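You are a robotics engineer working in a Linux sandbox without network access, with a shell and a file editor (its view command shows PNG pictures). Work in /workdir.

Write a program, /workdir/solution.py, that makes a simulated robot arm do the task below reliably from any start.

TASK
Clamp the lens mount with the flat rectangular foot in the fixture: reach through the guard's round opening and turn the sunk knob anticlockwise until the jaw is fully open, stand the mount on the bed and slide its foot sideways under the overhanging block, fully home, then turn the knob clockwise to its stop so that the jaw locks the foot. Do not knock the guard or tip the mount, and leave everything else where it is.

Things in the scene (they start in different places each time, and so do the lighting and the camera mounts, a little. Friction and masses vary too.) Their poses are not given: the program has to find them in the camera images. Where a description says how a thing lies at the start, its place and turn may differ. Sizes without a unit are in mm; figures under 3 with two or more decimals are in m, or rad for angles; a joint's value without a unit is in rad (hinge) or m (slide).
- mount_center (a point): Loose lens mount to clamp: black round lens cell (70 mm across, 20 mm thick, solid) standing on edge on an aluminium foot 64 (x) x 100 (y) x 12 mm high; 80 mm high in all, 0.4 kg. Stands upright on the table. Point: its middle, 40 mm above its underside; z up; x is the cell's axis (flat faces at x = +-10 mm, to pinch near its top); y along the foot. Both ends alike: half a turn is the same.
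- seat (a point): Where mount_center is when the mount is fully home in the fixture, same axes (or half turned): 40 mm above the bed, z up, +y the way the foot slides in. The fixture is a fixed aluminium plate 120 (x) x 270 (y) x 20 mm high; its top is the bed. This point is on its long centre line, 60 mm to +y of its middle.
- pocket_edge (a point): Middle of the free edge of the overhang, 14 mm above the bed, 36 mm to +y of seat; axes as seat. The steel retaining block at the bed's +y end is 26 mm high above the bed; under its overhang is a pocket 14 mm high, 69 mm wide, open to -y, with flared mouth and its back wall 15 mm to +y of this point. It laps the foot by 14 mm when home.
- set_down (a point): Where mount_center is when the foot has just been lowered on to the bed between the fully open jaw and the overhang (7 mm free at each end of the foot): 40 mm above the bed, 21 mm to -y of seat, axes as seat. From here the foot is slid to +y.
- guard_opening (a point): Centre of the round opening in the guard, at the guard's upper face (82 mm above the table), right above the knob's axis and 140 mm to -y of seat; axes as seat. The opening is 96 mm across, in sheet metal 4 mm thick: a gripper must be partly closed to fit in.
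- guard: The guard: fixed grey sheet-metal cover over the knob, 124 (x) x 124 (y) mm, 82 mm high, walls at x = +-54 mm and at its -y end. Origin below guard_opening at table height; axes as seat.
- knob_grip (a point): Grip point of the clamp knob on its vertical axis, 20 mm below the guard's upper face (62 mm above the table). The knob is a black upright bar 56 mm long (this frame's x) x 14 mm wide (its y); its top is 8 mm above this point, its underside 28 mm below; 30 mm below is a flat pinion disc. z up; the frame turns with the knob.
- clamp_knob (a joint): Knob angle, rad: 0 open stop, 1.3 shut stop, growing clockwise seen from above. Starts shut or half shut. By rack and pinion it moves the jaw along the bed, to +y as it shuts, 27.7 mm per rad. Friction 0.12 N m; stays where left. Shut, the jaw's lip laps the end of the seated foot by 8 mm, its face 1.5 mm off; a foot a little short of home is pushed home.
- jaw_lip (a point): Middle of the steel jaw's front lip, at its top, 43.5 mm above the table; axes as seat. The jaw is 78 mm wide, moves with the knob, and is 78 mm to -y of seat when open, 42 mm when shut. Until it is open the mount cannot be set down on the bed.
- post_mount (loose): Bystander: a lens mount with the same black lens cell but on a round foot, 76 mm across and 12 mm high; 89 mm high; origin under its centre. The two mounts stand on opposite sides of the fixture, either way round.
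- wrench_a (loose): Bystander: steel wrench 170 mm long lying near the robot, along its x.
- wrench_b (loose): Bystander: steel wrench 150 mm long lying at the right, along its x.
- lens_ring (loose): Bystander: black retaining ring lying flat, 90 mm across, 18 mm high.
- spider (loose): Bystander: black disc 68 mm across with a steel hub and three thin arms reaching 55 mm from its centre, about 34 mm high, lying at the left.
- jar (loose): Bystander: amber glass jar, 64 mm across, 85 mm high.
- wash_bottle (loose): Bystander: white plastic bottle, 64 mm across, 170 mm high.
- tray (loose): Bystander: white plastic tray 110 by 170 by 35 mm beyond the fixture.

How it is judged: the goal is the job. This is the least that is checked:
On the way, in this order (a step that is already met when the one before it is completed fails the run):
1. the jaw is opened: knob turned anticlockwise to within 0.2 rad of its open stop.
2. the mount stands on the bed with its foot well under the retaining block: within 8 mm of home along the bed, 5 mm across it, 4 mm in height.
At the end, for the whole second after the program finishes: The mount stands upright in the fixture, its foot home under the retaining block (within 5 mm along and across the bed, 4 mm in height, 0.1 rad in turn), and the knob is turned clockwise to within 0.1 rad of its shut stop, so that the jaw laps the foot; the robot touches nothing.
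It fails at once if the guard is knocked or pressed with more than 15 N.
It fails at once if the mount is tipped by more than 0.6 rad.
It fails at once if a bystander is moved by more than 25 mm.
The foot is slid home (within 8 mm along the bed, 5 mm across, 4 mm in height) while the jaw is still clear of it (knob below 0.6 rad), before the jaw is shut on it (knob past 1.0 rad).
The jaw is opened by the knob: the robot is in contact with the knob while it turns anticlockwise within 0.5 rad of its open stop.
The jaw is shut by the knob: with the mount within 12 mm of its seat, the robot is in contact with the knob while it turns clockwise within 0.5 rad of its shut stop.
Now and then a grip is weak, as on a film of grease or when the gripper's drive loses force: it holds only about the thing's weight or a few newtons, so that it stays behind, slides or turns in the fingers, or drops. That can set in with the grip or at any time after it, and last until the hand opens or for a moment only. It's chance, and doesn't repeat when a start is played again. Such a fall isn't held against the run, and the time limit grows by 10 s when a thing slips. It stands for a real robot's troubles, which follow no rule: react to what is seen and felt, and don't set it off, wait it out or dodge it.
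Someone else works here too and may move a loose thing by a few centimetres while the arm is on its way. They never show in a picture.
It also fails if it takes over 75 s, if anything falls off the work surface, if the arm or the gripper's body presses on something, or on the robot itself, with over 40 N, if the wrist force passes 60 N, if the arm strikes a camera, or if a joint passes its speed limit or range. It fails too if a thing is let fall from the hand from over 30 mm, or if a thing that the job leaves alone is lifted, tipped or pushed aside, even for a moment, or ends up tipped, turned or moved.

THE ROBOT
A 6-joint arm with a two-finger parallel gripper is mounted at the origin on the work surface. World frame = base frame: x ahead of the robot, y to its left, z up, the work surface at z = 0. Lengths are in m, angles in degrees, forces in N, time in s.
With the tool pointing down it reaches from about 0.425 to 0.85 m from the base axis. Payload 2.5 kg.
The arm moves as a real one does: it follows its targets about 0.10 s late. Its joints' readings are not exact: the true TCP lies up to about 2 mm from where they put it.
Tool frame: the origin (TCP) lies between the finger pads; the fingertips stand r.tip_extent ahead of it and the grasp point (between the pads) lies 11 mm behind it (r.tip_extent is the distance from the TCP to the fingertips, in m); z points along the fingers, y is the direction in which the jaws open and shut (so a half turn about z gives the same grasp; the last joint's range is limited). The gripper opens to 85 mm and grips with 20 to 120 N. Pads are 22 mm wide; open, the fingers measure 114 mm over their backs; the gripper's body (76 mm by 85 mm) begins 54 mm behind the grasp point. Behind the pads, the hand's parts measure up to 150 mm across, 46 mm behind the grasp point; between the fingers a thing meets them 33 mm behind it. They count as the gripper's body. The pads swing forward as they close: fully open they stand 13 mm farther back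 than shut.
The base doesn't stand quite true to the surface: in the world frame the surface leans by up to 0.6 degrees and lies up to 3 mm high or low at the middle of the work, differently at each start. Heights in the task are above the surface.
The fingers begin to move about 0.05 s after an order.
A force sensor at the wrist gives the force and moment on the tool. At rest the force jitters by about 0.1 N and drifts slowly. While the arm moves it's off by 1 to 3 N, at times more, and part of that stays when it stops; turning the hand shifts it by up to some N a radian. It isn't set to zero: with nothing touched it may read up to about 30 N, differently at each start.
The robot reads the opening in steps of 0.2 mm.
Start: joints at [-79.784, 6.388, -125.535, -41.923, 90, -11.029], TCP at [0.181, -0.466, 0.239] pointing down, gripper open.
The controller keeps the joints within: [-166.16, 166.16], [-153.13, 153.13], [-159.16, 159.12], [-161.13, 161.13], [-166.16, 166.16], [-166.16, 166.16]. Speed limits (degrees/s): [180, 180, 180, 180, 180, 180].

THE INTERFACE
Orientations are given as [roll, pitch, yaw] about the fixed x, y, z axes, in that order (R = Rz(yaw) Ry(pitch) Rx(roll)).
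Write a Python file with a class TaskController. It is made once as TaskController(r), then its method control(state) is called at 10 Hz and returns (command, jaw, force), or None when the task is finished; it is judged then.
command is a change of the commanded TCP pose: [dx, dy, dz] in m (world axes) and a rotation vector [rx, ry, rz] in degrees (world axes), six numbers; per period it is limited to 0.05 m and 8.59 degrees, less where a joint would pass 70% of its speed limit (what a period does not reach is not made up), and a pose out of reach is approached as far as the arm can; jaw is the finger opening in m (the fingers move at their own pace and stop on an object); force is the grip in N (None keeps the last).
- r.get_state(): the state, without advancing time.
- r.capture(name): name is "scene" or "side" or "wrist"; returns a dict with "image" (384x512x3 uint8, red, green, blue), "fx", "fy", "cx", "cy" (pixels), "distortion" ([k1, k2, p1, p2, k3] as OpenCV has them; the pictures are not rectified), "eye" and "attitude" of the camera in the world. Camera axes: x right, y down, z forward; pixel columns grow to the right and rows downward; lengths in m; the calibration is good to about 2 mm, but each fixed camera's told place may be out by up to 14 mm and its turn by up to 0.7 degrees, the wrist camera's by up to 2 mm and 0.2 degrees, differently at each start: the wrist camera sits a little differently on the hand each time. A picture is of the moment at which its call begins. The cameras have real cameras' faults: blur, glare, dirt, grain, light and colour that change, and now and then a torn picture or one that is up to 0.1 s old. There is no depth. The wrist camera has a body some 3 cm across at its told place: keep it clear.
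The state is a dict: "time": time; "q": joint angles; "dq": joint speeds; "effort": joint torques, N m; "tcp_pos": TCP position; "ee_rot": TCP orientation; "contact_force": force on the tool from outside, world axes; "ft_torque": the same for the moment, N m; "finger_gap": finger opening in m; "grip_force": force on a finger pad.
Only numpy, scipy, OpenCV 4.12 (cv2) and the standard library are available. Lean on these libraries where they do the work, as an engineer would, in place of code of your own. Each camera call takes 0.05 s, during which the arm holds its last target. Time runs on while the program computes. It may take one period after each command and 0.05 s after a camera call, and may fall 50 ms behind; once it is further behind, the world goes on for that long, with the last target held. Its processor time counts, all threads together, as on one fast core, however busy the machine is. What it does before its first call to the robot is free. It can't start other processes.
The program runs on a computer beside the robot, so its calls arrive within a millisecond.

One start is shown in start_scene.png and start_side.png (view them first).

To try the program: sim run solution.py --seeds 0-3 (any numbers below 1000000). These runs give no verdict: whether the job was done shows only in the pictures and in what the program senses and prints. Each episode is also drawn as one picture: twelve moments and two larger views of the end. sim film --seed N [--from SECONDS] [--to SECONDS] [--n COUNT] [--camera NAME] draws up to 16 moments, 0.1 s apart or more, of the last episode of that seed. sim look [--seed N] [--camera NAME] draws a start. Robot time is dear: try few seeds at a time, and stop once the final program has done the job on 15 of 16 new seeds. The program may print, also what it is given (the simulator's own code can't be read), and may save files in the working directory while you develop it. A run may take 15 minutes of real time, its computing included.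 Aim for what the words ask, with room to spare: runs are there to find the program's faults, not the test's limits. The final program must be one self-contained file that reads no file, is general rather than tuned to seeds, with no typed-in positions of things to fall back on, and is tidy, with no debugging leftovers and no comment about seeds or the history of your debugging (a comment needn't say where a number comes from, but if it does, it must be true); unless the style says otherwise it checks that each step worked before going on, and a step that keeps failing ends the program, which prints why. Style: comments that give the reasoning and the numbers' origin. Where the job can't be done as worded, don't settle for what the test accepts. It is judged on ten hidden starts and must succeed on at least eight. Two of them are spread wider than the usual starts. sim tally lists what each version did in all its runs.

View /workdir/start_scene.png

View /workdir/start_side.png

```bash
cd /workdir; ls -la; sim --help; sim run --help; sim look --help; sim film --help; nproc; python3 -c "import cv2,scipy;print(cv2.__version__,scipy.__version__)"
```

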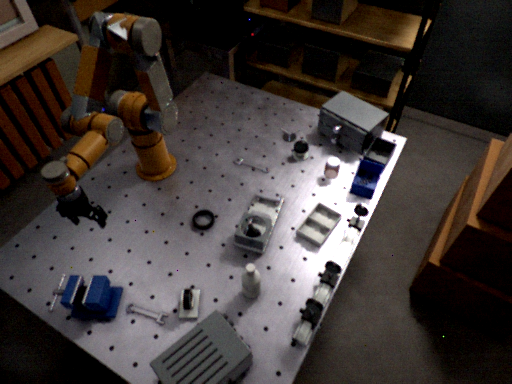

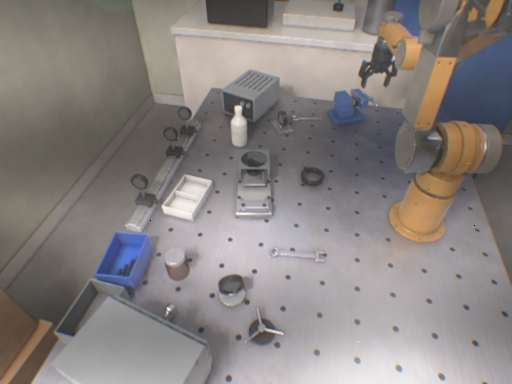

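```text
total 544
drwxr-xr-x  3 agent agent   4096 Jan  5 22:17 .
drwxr-xr-x 23 root  root    4096 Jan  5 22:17 ..
drwxr-xr-x  2 agent agent   4096 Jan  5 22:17 pics
-rw-r--r--  1 agent agent 309344 Jan  1  1970 start_scene.png
-rw-r--r--  1 agent agent 232293 Jan  1  1970 start_side.png
usage: sim [-h] {run,look,film,tally} ...

positional arguments:
  {run,look,film,tally}

options:
  -h, --help            show this help message and exit
usage: sim run [-h] [--seeds SEEDS] [--film] program

positional arguments:
  program

options:
  -h, --help     show this help message and exit
  --seeds SEEDS
  --film
usage: sim look [-h] [--seed SEED] [--camera CAMERA]

options:
  -h, --help       show this help message and exit
  --seed SEED
  --camera CAMERA
usage: sim film [-h] [--seed SEED] [--from START] [--to STOP] [--n N]
                [--camera CAMERA]

options:
  -h, --help       show this help message and exit
  --seed SEED
  --from START
  --to STOP
  --n N
  --camera CAMERA
4
4.12.0 1.16.1
```

```bash
cd /workdir; for s in 0 1 2 3 4 5; do sim look --seed $s --camera side; done; sim look --seed 0 --camera wrist; ls pics; sim tally
```

```text
picture: /workdir/pics/look_1.png
picture: /workdir/pics/look_2.png
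picture: /workdir/pics/look_3.png
picture: /workdir/pics/look_4.png
picture: /workdir/pics/look_5.png
picture: /workdir/pics/look_6.png
picture: /workdir/pics/look_7.png
look_1.png
look_2.png
look_3.png
look_4.png
look_5.png
look_6.png
look_7.png
no runs yet
```

```bash
cd /workdir; python3 -c "
import cv2,numpy as np
I=[cv2.imread(f'pics/look_{i}.png') for i in range(1,8)]
print([i.shape for i in I])
cv2.imwrite('m.png',np.vstack([np.hstack(I[:3]),np.hstack(I[3:6])]))"
```

View /workdir/m.png

View /workdir/pics/look_7.png

```text
[(384, 512, 3), (384, 512, 3), (384, 512, 3), (384, 512, 3), (384, 512, 3), (384, 512, 3), (384, 512, 3)]
```

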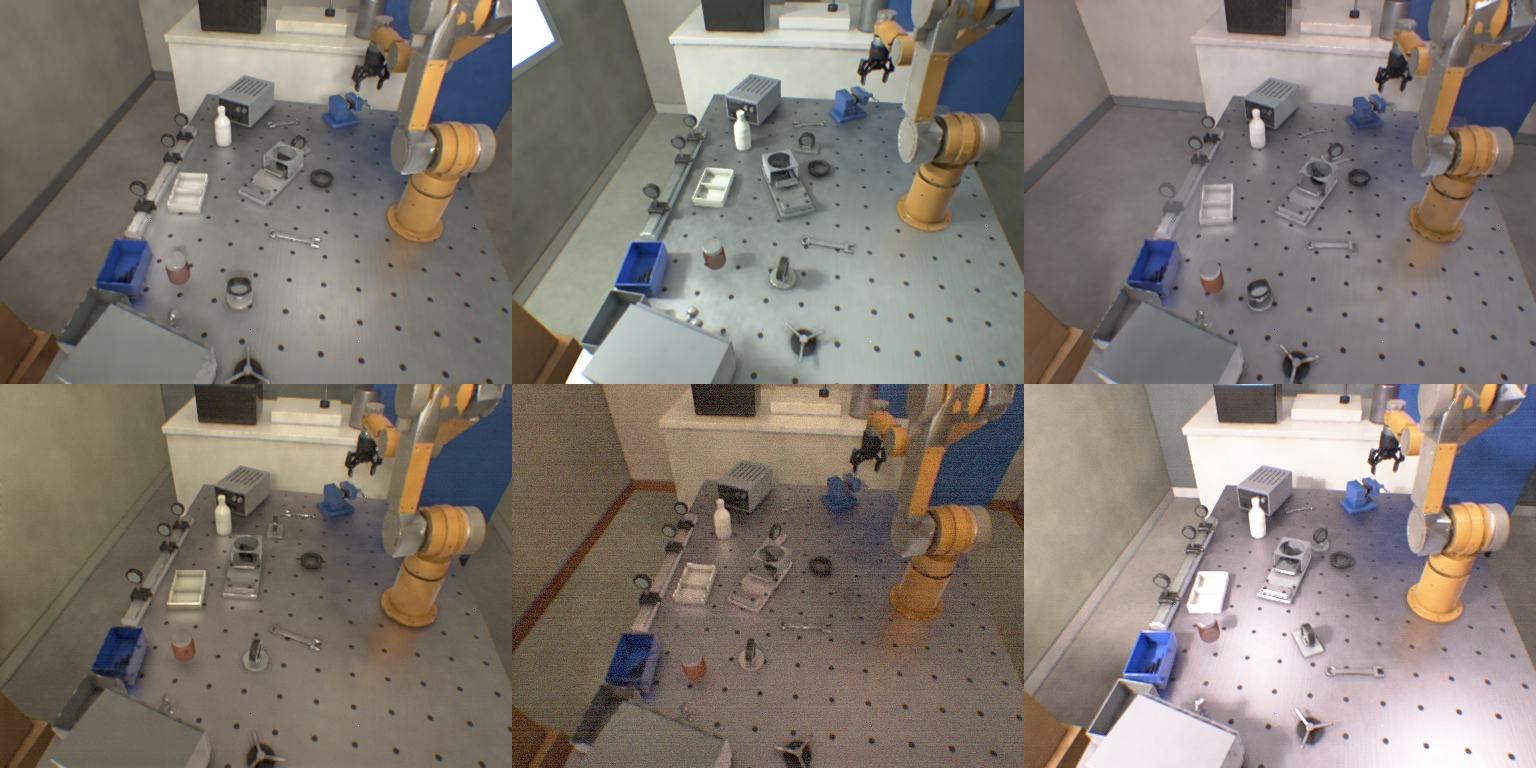

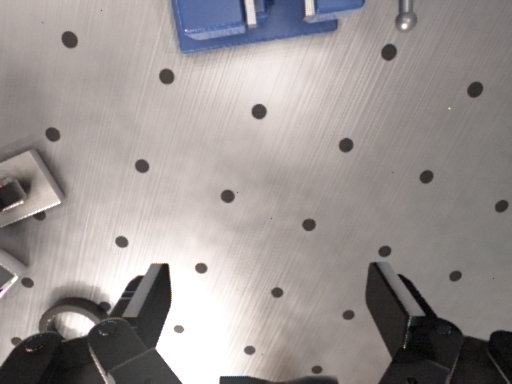

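```bash
cd /workdir; cat > p0.py <<'E'
import numpy as np
class TaskController:
    def __init__(s,r):
        s.r=r
        print([a for a in dir(r) if not a.startswith('_')], r.tip_extent)
        print(r.get_state())
        for n in ('scene','side','wrist'):
            c=r.capture(n); print(n,{k:v for k,v in c.items() if k!='image'})
    def control(s,st): return None
E
sim run p0.py --seeds 0
```

```text
seed 0: ran (1.45 s)
  peaks (forces smoothed over 0.04 s; joint_speed as a share of its limit): {'wrist_N': 0.28, 'joint_speed': 0.0}
  printed:
    ['PlanningError', 'capture', 'get_state', 'tip_extent'] 0.008
    {'time': 0.0, 'q': array([ -79.78415338,    6.67213289, -125.94947029,  -41.66487212,
             89.99895024,  -11.03001191]), 'dq': array([ 0.03248535, -0.26122911,  0.35962401, -0.28193618, -0.03401328,
            0.00378547]), 'effort': array([-7.45418859e-02, -2.55440537e+01,  1.99057948e+01, -5.75385936e+00,
            7.13397747e-03,  3.99633889e-03]), 'tcp_pos': array([ 0.18037822, -0.46157052,  0.23262763]), 'ee_rot': array([-179.81796916,    0.93925671,  -68.75264064]), 'contact_force': array([  6.59763526,  12.86202473, -21.55546042]), 'ft_torque': array([ 0.40753034, -0.01656356,  0.11540789]), 'grip_force': 0.0, 'finger_gap': 0.08541}
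    scene {'fx': 368.848, 'fy': 368.73066666666665, 'cx': 257.58, 'cy': 191.2493333333333, 'distortion': array([ 7.630e-03, -4.988e-02, -9.000e-05, -4.700e-04,  3.309e-02]), 'eye': array([ 0.97430965, -0.80047849,  1.24568287]), 'attitude': array([-1.40165902e+02, -1.13375158e-01,  2.93145365e+01])}
    side {'fx': 345.12, 'fy': 344.74666666666667, 'cx': 263.21733333333333, 'cy': 191.98, 'distortion': array([-5.457e-02,  6.415e-02,  2.800e-04, -1.000e-05, -2.073e-02]), 'eye': array([0.40112184, 0.84870661, 0.88143513]), 'attitude': array([-134.48768108,   -1.12090959, -170.8389154 ])}
    wrist {'fx': 345.23733333333337, 'fy': 346.4746666666667, 'cx': 255.5, 'cy': 191.5, 'distortion': array([-0.06536,  0.06   ,  0.     ,  0.     ,  0.     ]), 'eye': array([ 0.21581796, -0.54087141,  0.36542974]), 'attitude': array([ 160.12765389,    0.16501843, -158.7458918 ])}
1 run
```

```bash
cd /workdir; ls; python3 -c "
import numpy as np
from scipy.spatial.transform import Rotation as R
Rt=R.from_euler('xyz',[-179.81796916,0.93925671,-68.75264064],degrees=True).as_matrix()
Rc=R.from_euler('xyz',[160.12765389,0.16501843,-158.7458918],degrees=True).as_matrix()
print(Rt.T@(np.array([0.21581796,-0.54087141,0.36542974])-[0.18037822,-0.46157052,0.23262763]));print((Rt.T@Rc).round(3));print(Rt.round(3))"
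```

```text
m.png
p0.py
pics
start_scene.png
start_side.png
[ 0.08456497 -0.00471881 -0.13419205]
[[ 0.    -0.946 -0.324]
 [ 1.     0.     0.   ]
 [-0.    -0.324  0.946]]
[[ 0.362 -0.932 -0.003]
 [-0.932 -0.362  0.016]
 [-0.016 -0.003 -1.   ]]
```

```bash
cd /workdir; mkdir -p data; cat > p1.py <<'E'
import numpy as np, pickle, os
from scipy.spatial.transform import Rotation as R
def down(yaw,pitch=0): return R.from_euler('xyz',[180,pitch,yaw],degrees=True)
class TaskController:
    def __init__(s,r):
        s.r=r; s.st=r.get_state(); s.p=s.st['tcp_pos'].copy(); s.R=R.from_euler('xyz',s.st['ee_rot'],degrees=True)
        s.g=s.run(); s.jaw=0.085; s.log=[]
    def move(s,p,Rn,T):
        p0,R0=s.p.copy(),s.R; rv=(Rn*R0.inv()).as_rotvec(); n=int(T*10)
        for i in range(1,n+1):
            u=i/n; u=u*u*(3-2*u)
            pp=p0+(np.array(p)-p0)*u; RR=R.from_rotvec(rv*u)*R0
            c=np.r_[pp-s.p,(RR*s.R.inv()).as_rotvec(degrees=True)]; s.p,s.R=pp,RR
            yield c
        for i in range(7):
            yield np.zeros(6)
            if i in(1,2,3,6):print(round(s.st['time'],2),((s.st['tcp_pos']-s.p)*1000).round(1),(R.from_euler('xyz',s.st['ee_rot'],degrees=True)*s.R.inv()).as_rotvec(degrees=True).round(2),s.st['contact_force'].round(1),s.st['q'].round(0))
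    def cap(s,n): s.log.append((n,s.r.capture(n),s.r.get_state()))
    def run(s):
        s.cap('scene');s.cap('side')
        yield from s.move(s.p,s.R,.1)
        for p,y,pi,T in [((.5,-.3,.3),-20,-10,1.6),((.55,0,.3),0,-10,1.4),((.5,.3,.3),20,-10,1.4),((.58,0.03,.19),0,0,1.6),((.58,-0.03,.19),-90,0,1.6)]:
            yield from s.move(p,down(y,pi),T); s.cap('wrist')
        pickle.dump(s.log,open(f'data/a{len(os.listdir("data"))}_{os.getpid()}.pkl','wb'))
    def control(s,st):
        s.st=st; c=next(s.g,None)
        return None if c is None else (c,s.jaw,40)
E
sim run p1.py --seeds 0; ls data
```

```text
seed 0: ran (13.55 s)
  peaks (forces smoothed over 0.04 s; joint_speed as a share of its limit): {'wrist_N': 1.11, 'joint_speed': 0.44}
  printed:
    0.4 [0. 0. 0.] [-0. -0.  0.] [  6.4  12.9 -21.3] [ -80.    7. -126.  -42.   90.  -11.]
    0.5 [ 0.  -0.1  0.1] [-0.01 -0.    0.  ] [  6.6  12.6 -21.3] [ -80.    7. -126.  -42.   90.  -11.]
    0.6 [ 0. -0.  0.] [-0.01 -0.    0.  ] [  6.4  12.6 -21.5] [ -80.    7. -126.  -42.   90.  -11.]
    0.9 [ 0. -0.  0.] [-0.01 -0.    0.  ] [  6.5  12.7 -21.4] [ -80.    7. -126.  -42.   90.  -11.]
    2.7 [ 0.2 -4.3  6.1] [-0.45 -0.76 -0.07] [  5.2  12.7 -22.1] [ -42.   11. -115.  -46.   94.  -22.]
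    2.8 [ 0.4 -4.5  6.4] [-0.48 -0.78 -0.06] [  5.4  12.5 -22.1] [ -42.   11. -115.  -46.   94.  -22.]
    2.9 [ 0.5 -4.5  6.6] [-0.49 -0.81 -0.06] [  5.4  12.3 -21.8] [ -42.   11. -115.  -46.   94.  -22.]
    3.2 [ 0.6 -4.6  6.6] [-0.48 -0.81 -0.06] [  5.2  12.4 -21.9] [ -42.   11. -115.  -46.   94.  -22.]
    4.85 [ 0.6 -4.4  6.9] [-0.18 -0.96 -0.02] [  4.8  11.7 -22. ] [ -11.    6. -121.  -48.   92.  -11.]
    4.95 [ 0.7 -4.5  6.8] [-0.18 -0.96 -0.03] [  4.9  12.1 -21.9] [ -11.    6. -121.  -48.   92.  -11.]
    5.05 [ 0.7 -4.5  6.8] [-0.17 -0.95 -0.03] [  4.6  11.9 -21.8] [ -11.    6. -121.  -48.   92.  -11.]
    5.35 [ 0.8 -4.5  6.7] [-0.19 -0.95 -0.04] [  4.9  12.2 -21.5] [ -11.    6. -121.  -48.   92.  -11.]
    7.0 [ 0.8 -4.7  6.8] [ 0.15 -0.97 -0.05] [  4.6  11.7 -21.7] [  21.   10. -116.  -47.   90.    1.]
    7.1 [ 0.8 -4.7  6.9] [ 0.15 -0.97 -0.06] [  4.6  11.7 -21.7] [  21.   10. -116.  -47.   90.    1.]
    7.2 [ 0.8 -4.7  6.9] [ 0.16 -0.97 -0.05] [  4.5  11.7 -21.8] [  21.   10. -116.  -47.   90.    1.]
    7.5 [ 0.9 -4.7  6.6] [ 0.14 -0.94 -0.05] [  4.6  11.4 -21.7] [  21.   11. -116.  -47.   90.    1.]
    9.35 [ 0.8 -4.   6.8] [-0.16 -0.97  0.03] [  4.9  12.3 -21.3] [  -7.   23. -114.  -48.   90.   -7.]
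    9.45 [ 0.7 -4.   6.7] [-0.17 -0.95  0.03] [  4.7  12.3 -21.5] [  -7.   23. -114.  -48.   90.   -7.]
    9.55 [ 0.8 -4.1  6.8] [-0.18 -0.95  0.03] [  4.8  12.1 -21.5] [  -7.   23. -114.  -48.   90.   -7.]
    9.85 [ 0.9 -4.3  6.9] [-0.18 -0.96  0.01] [  4.8  12.1 -21.3] [  -7.   23. -114.  -48.   90.   -7.]
    11.7 [ 0.8 -4.4  6.6] [-0.94  0.19  0.06] [  7.1  12.7 -21.6] [ -12.   23. -113.  -46.   89.   77.]
    11.8 [ 0.8 -4.4  6.6] [-0.94  0.19  0.02] [  7.3  12.9 -21.4] [ -12.   23. -113.  -46.   89.   77.]
    11.9 [ 0.8 -4.5  6.6] [-0.94  0.19  0.01] [  7.3  12.8 -21.6] [ -12.   23. -113.  -46.   89.   78.]
    12.2 [ 0.8 -4.5  6.7] [-0.94  0.19  0.  ] [  7.4  12.8 -21.4] [ -12.   23. -113.  -46.   89.   78.]
seed 0 drawn, picture: /workdir/pics/film_2_0.png
1 run
a0_1498.pkl
```

```bash
cd /workdir; cat > show.py <<'E'
import sys,pickle,cv2,numpy as np
def tile(I,n=3):
    I=list(I)
    while len(I)%n: I.append(np.zeros_like(I[0]))
    return np.vstack([np.hstack(I[i:i+n]) for i in range(0,len(I),n)])
if __name__=='__main__':
    L=pickle.load(open(sys.argv[1],'rb'))
    I=[c['image'][...,::-1] for n,c,s in L if n=='wrist']
    cv2.imwrite('m.png',tile(I))
    cv2.imwrite('m2.png',np.hstack([cv2.resize(i,None,fx=2,fy=2,interpolation=cv2.INTER_CUBIC) for i in I[3:5]]))
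E
python3 show.py data/a0*
```

View /workdir/m.png

View /workdir/m2.png

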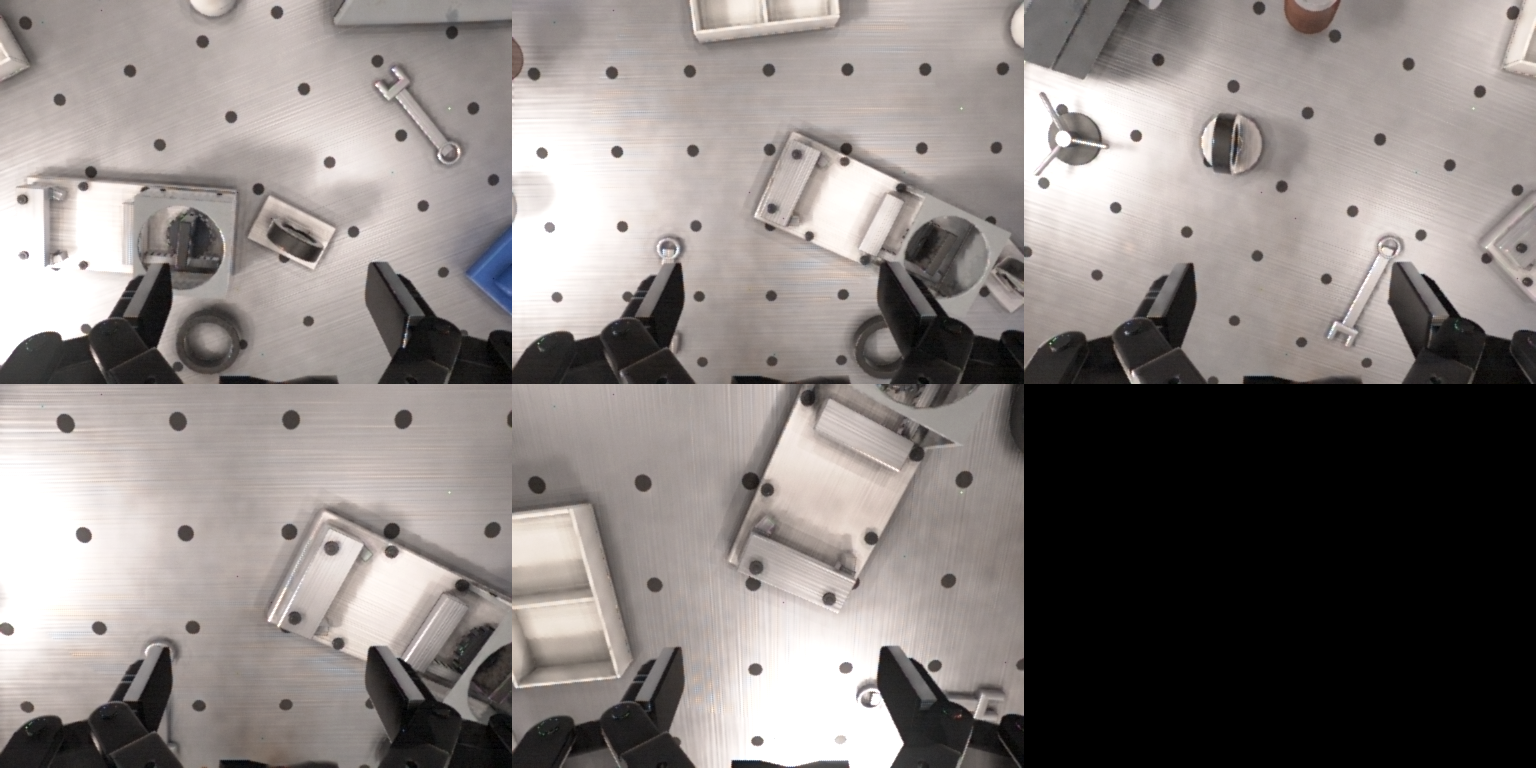

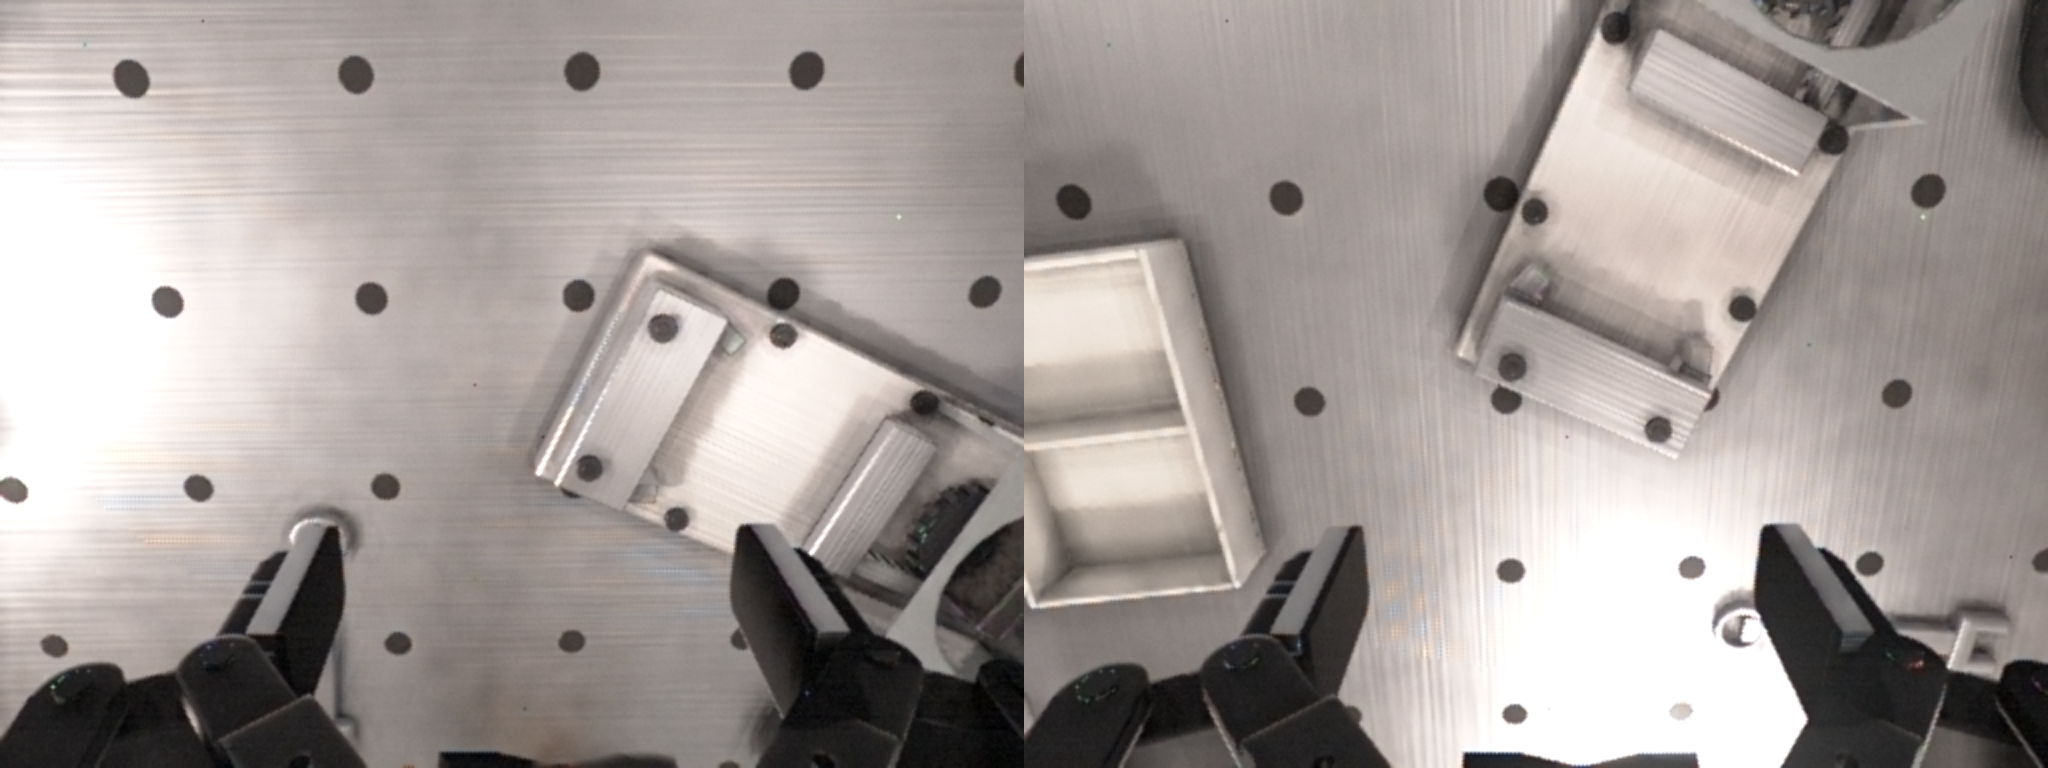

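```bash
cd /workdir; mv data/a0* data/first.pkl; python3 - <<'E'
s=open('p1.py').read()
s=s.replace("[((.5,-.3,.3),-20,-10,1.6),((.55,0,.3),0,-10,1.4),((.5,.3,.3),20,-10,1.4),((.58,0.03,.19),0,0,1.6),((.58,-0.03,.19),-90,0,1.6)]","[((.45,-.26,.34),-25,-12,1.3),((.52,0,.34),0,-12,1.),((.45,.26,.34),25,-12,1.)]")
s=s.replace("range(7)","range(3)").replace("if i in(1,2,3,6)","if 0").replace("        yield from s.move(s.p,s.R,.1)\n","")
s=s.replace("""f'data/a{len(os.listdir("data"))}_{os.getpid()}.pkl'""","'data/last.pkl'")
open('p1.py','w').write(s)
E
for s in 0 1 2 3 4 5 6 7 8 9 10 11; do sim run p1.py --seeds $s | head -2; mv data/last.pkl data/s$s.pkl; done
python3 -c "
from show import *
for k in range(3):
  I=[c['image'][...,::-1] for s in range(4*k,4*k+4) for n,c,_ in pickle.load(open(f'data/s{s}.pkl','rb')) if n=='wrist']
  cv2.imwrite(f'm{k}.png',tile(I))"
```

View /workdir/m0.png

View /workdir/m1.png

View /workdir/m2.png

```text
seed 0: ran (5.75 s)
  peaks (forces smoothed over 0.04 s; joint_speed as a share of its limit): {'wrist_N': 1.7, 'joint_speed': 0.26}
seed 1: ran (5.75 s)
  peaks (forces smoothed over 0.04 s; joint_speed as a share of its limit): {'wrist_N': 1.65, 'joint_speed': 0.26}
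seed 2: ran (5.75 s)
  peaks (forces smoothed over 0.04 s; joint_speed as a share of its limit): {'wrist_N': 1.68, 'joint_speed': 0.26}
seed 3: ran (5.75 s)
  peaks (forces smoothed over 0.04 s; joint_speed as a share of its limit): {'wrist_N': 1.7, 'joint_speed': 0.26}
seed 4: ran (5.75 s)
  peaks (forces smoothed over 0.04 s; joint_speed as a share of its limit): {'wrist_N': 1.71, 'joint_speed': 0.26}
seed 5: ran (5.75 s)
  peaks (forces smoothed over 0.04 s; joint_speed as a share of its limit): {'wrist_N': 1.67, 'joint_speed': 0.26}
seed 6: ran (5.75 s)
  peaks (forces smoothed over 0.04 s; joint_speed as a share of its limit): {'wrist_N': 1.73, 'joint_speed': 0.26}
seed 7: ran (5.75 s)
  peaks (forces smoothed over 0.04 s; joint_speed as a share of its limit): {'wrist_N': 1.71, 'joint_speed': 0.26}
seed 8: ran (5.75 s)
  peaks (forces smoothed over 0.04 s; joint_speed as a share of its limit): {'wrist_N': 1.7, 'joint_speed': 0.26}
seed 9: ran (5.75 s)
  peaks (forces smoothed over 0.04 s; joint_speed as a share of its limit): {'wrist_N': 1.7, 'joint_speed': 0.26}
seed 10: ran (5.75 s)
  peaks (forces smoothed over 0.04 s; joint_speed as a share of its limit): {'wrist_N': 1.66, 'joint_speed': 0.26}
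seed 11: ran (5.75 s)
  peaks (forces smoothed over 0.04 s; joint_speed as a share of its limit): {'wrist_N': 1.71, 'joint_speed': 0.26}
```

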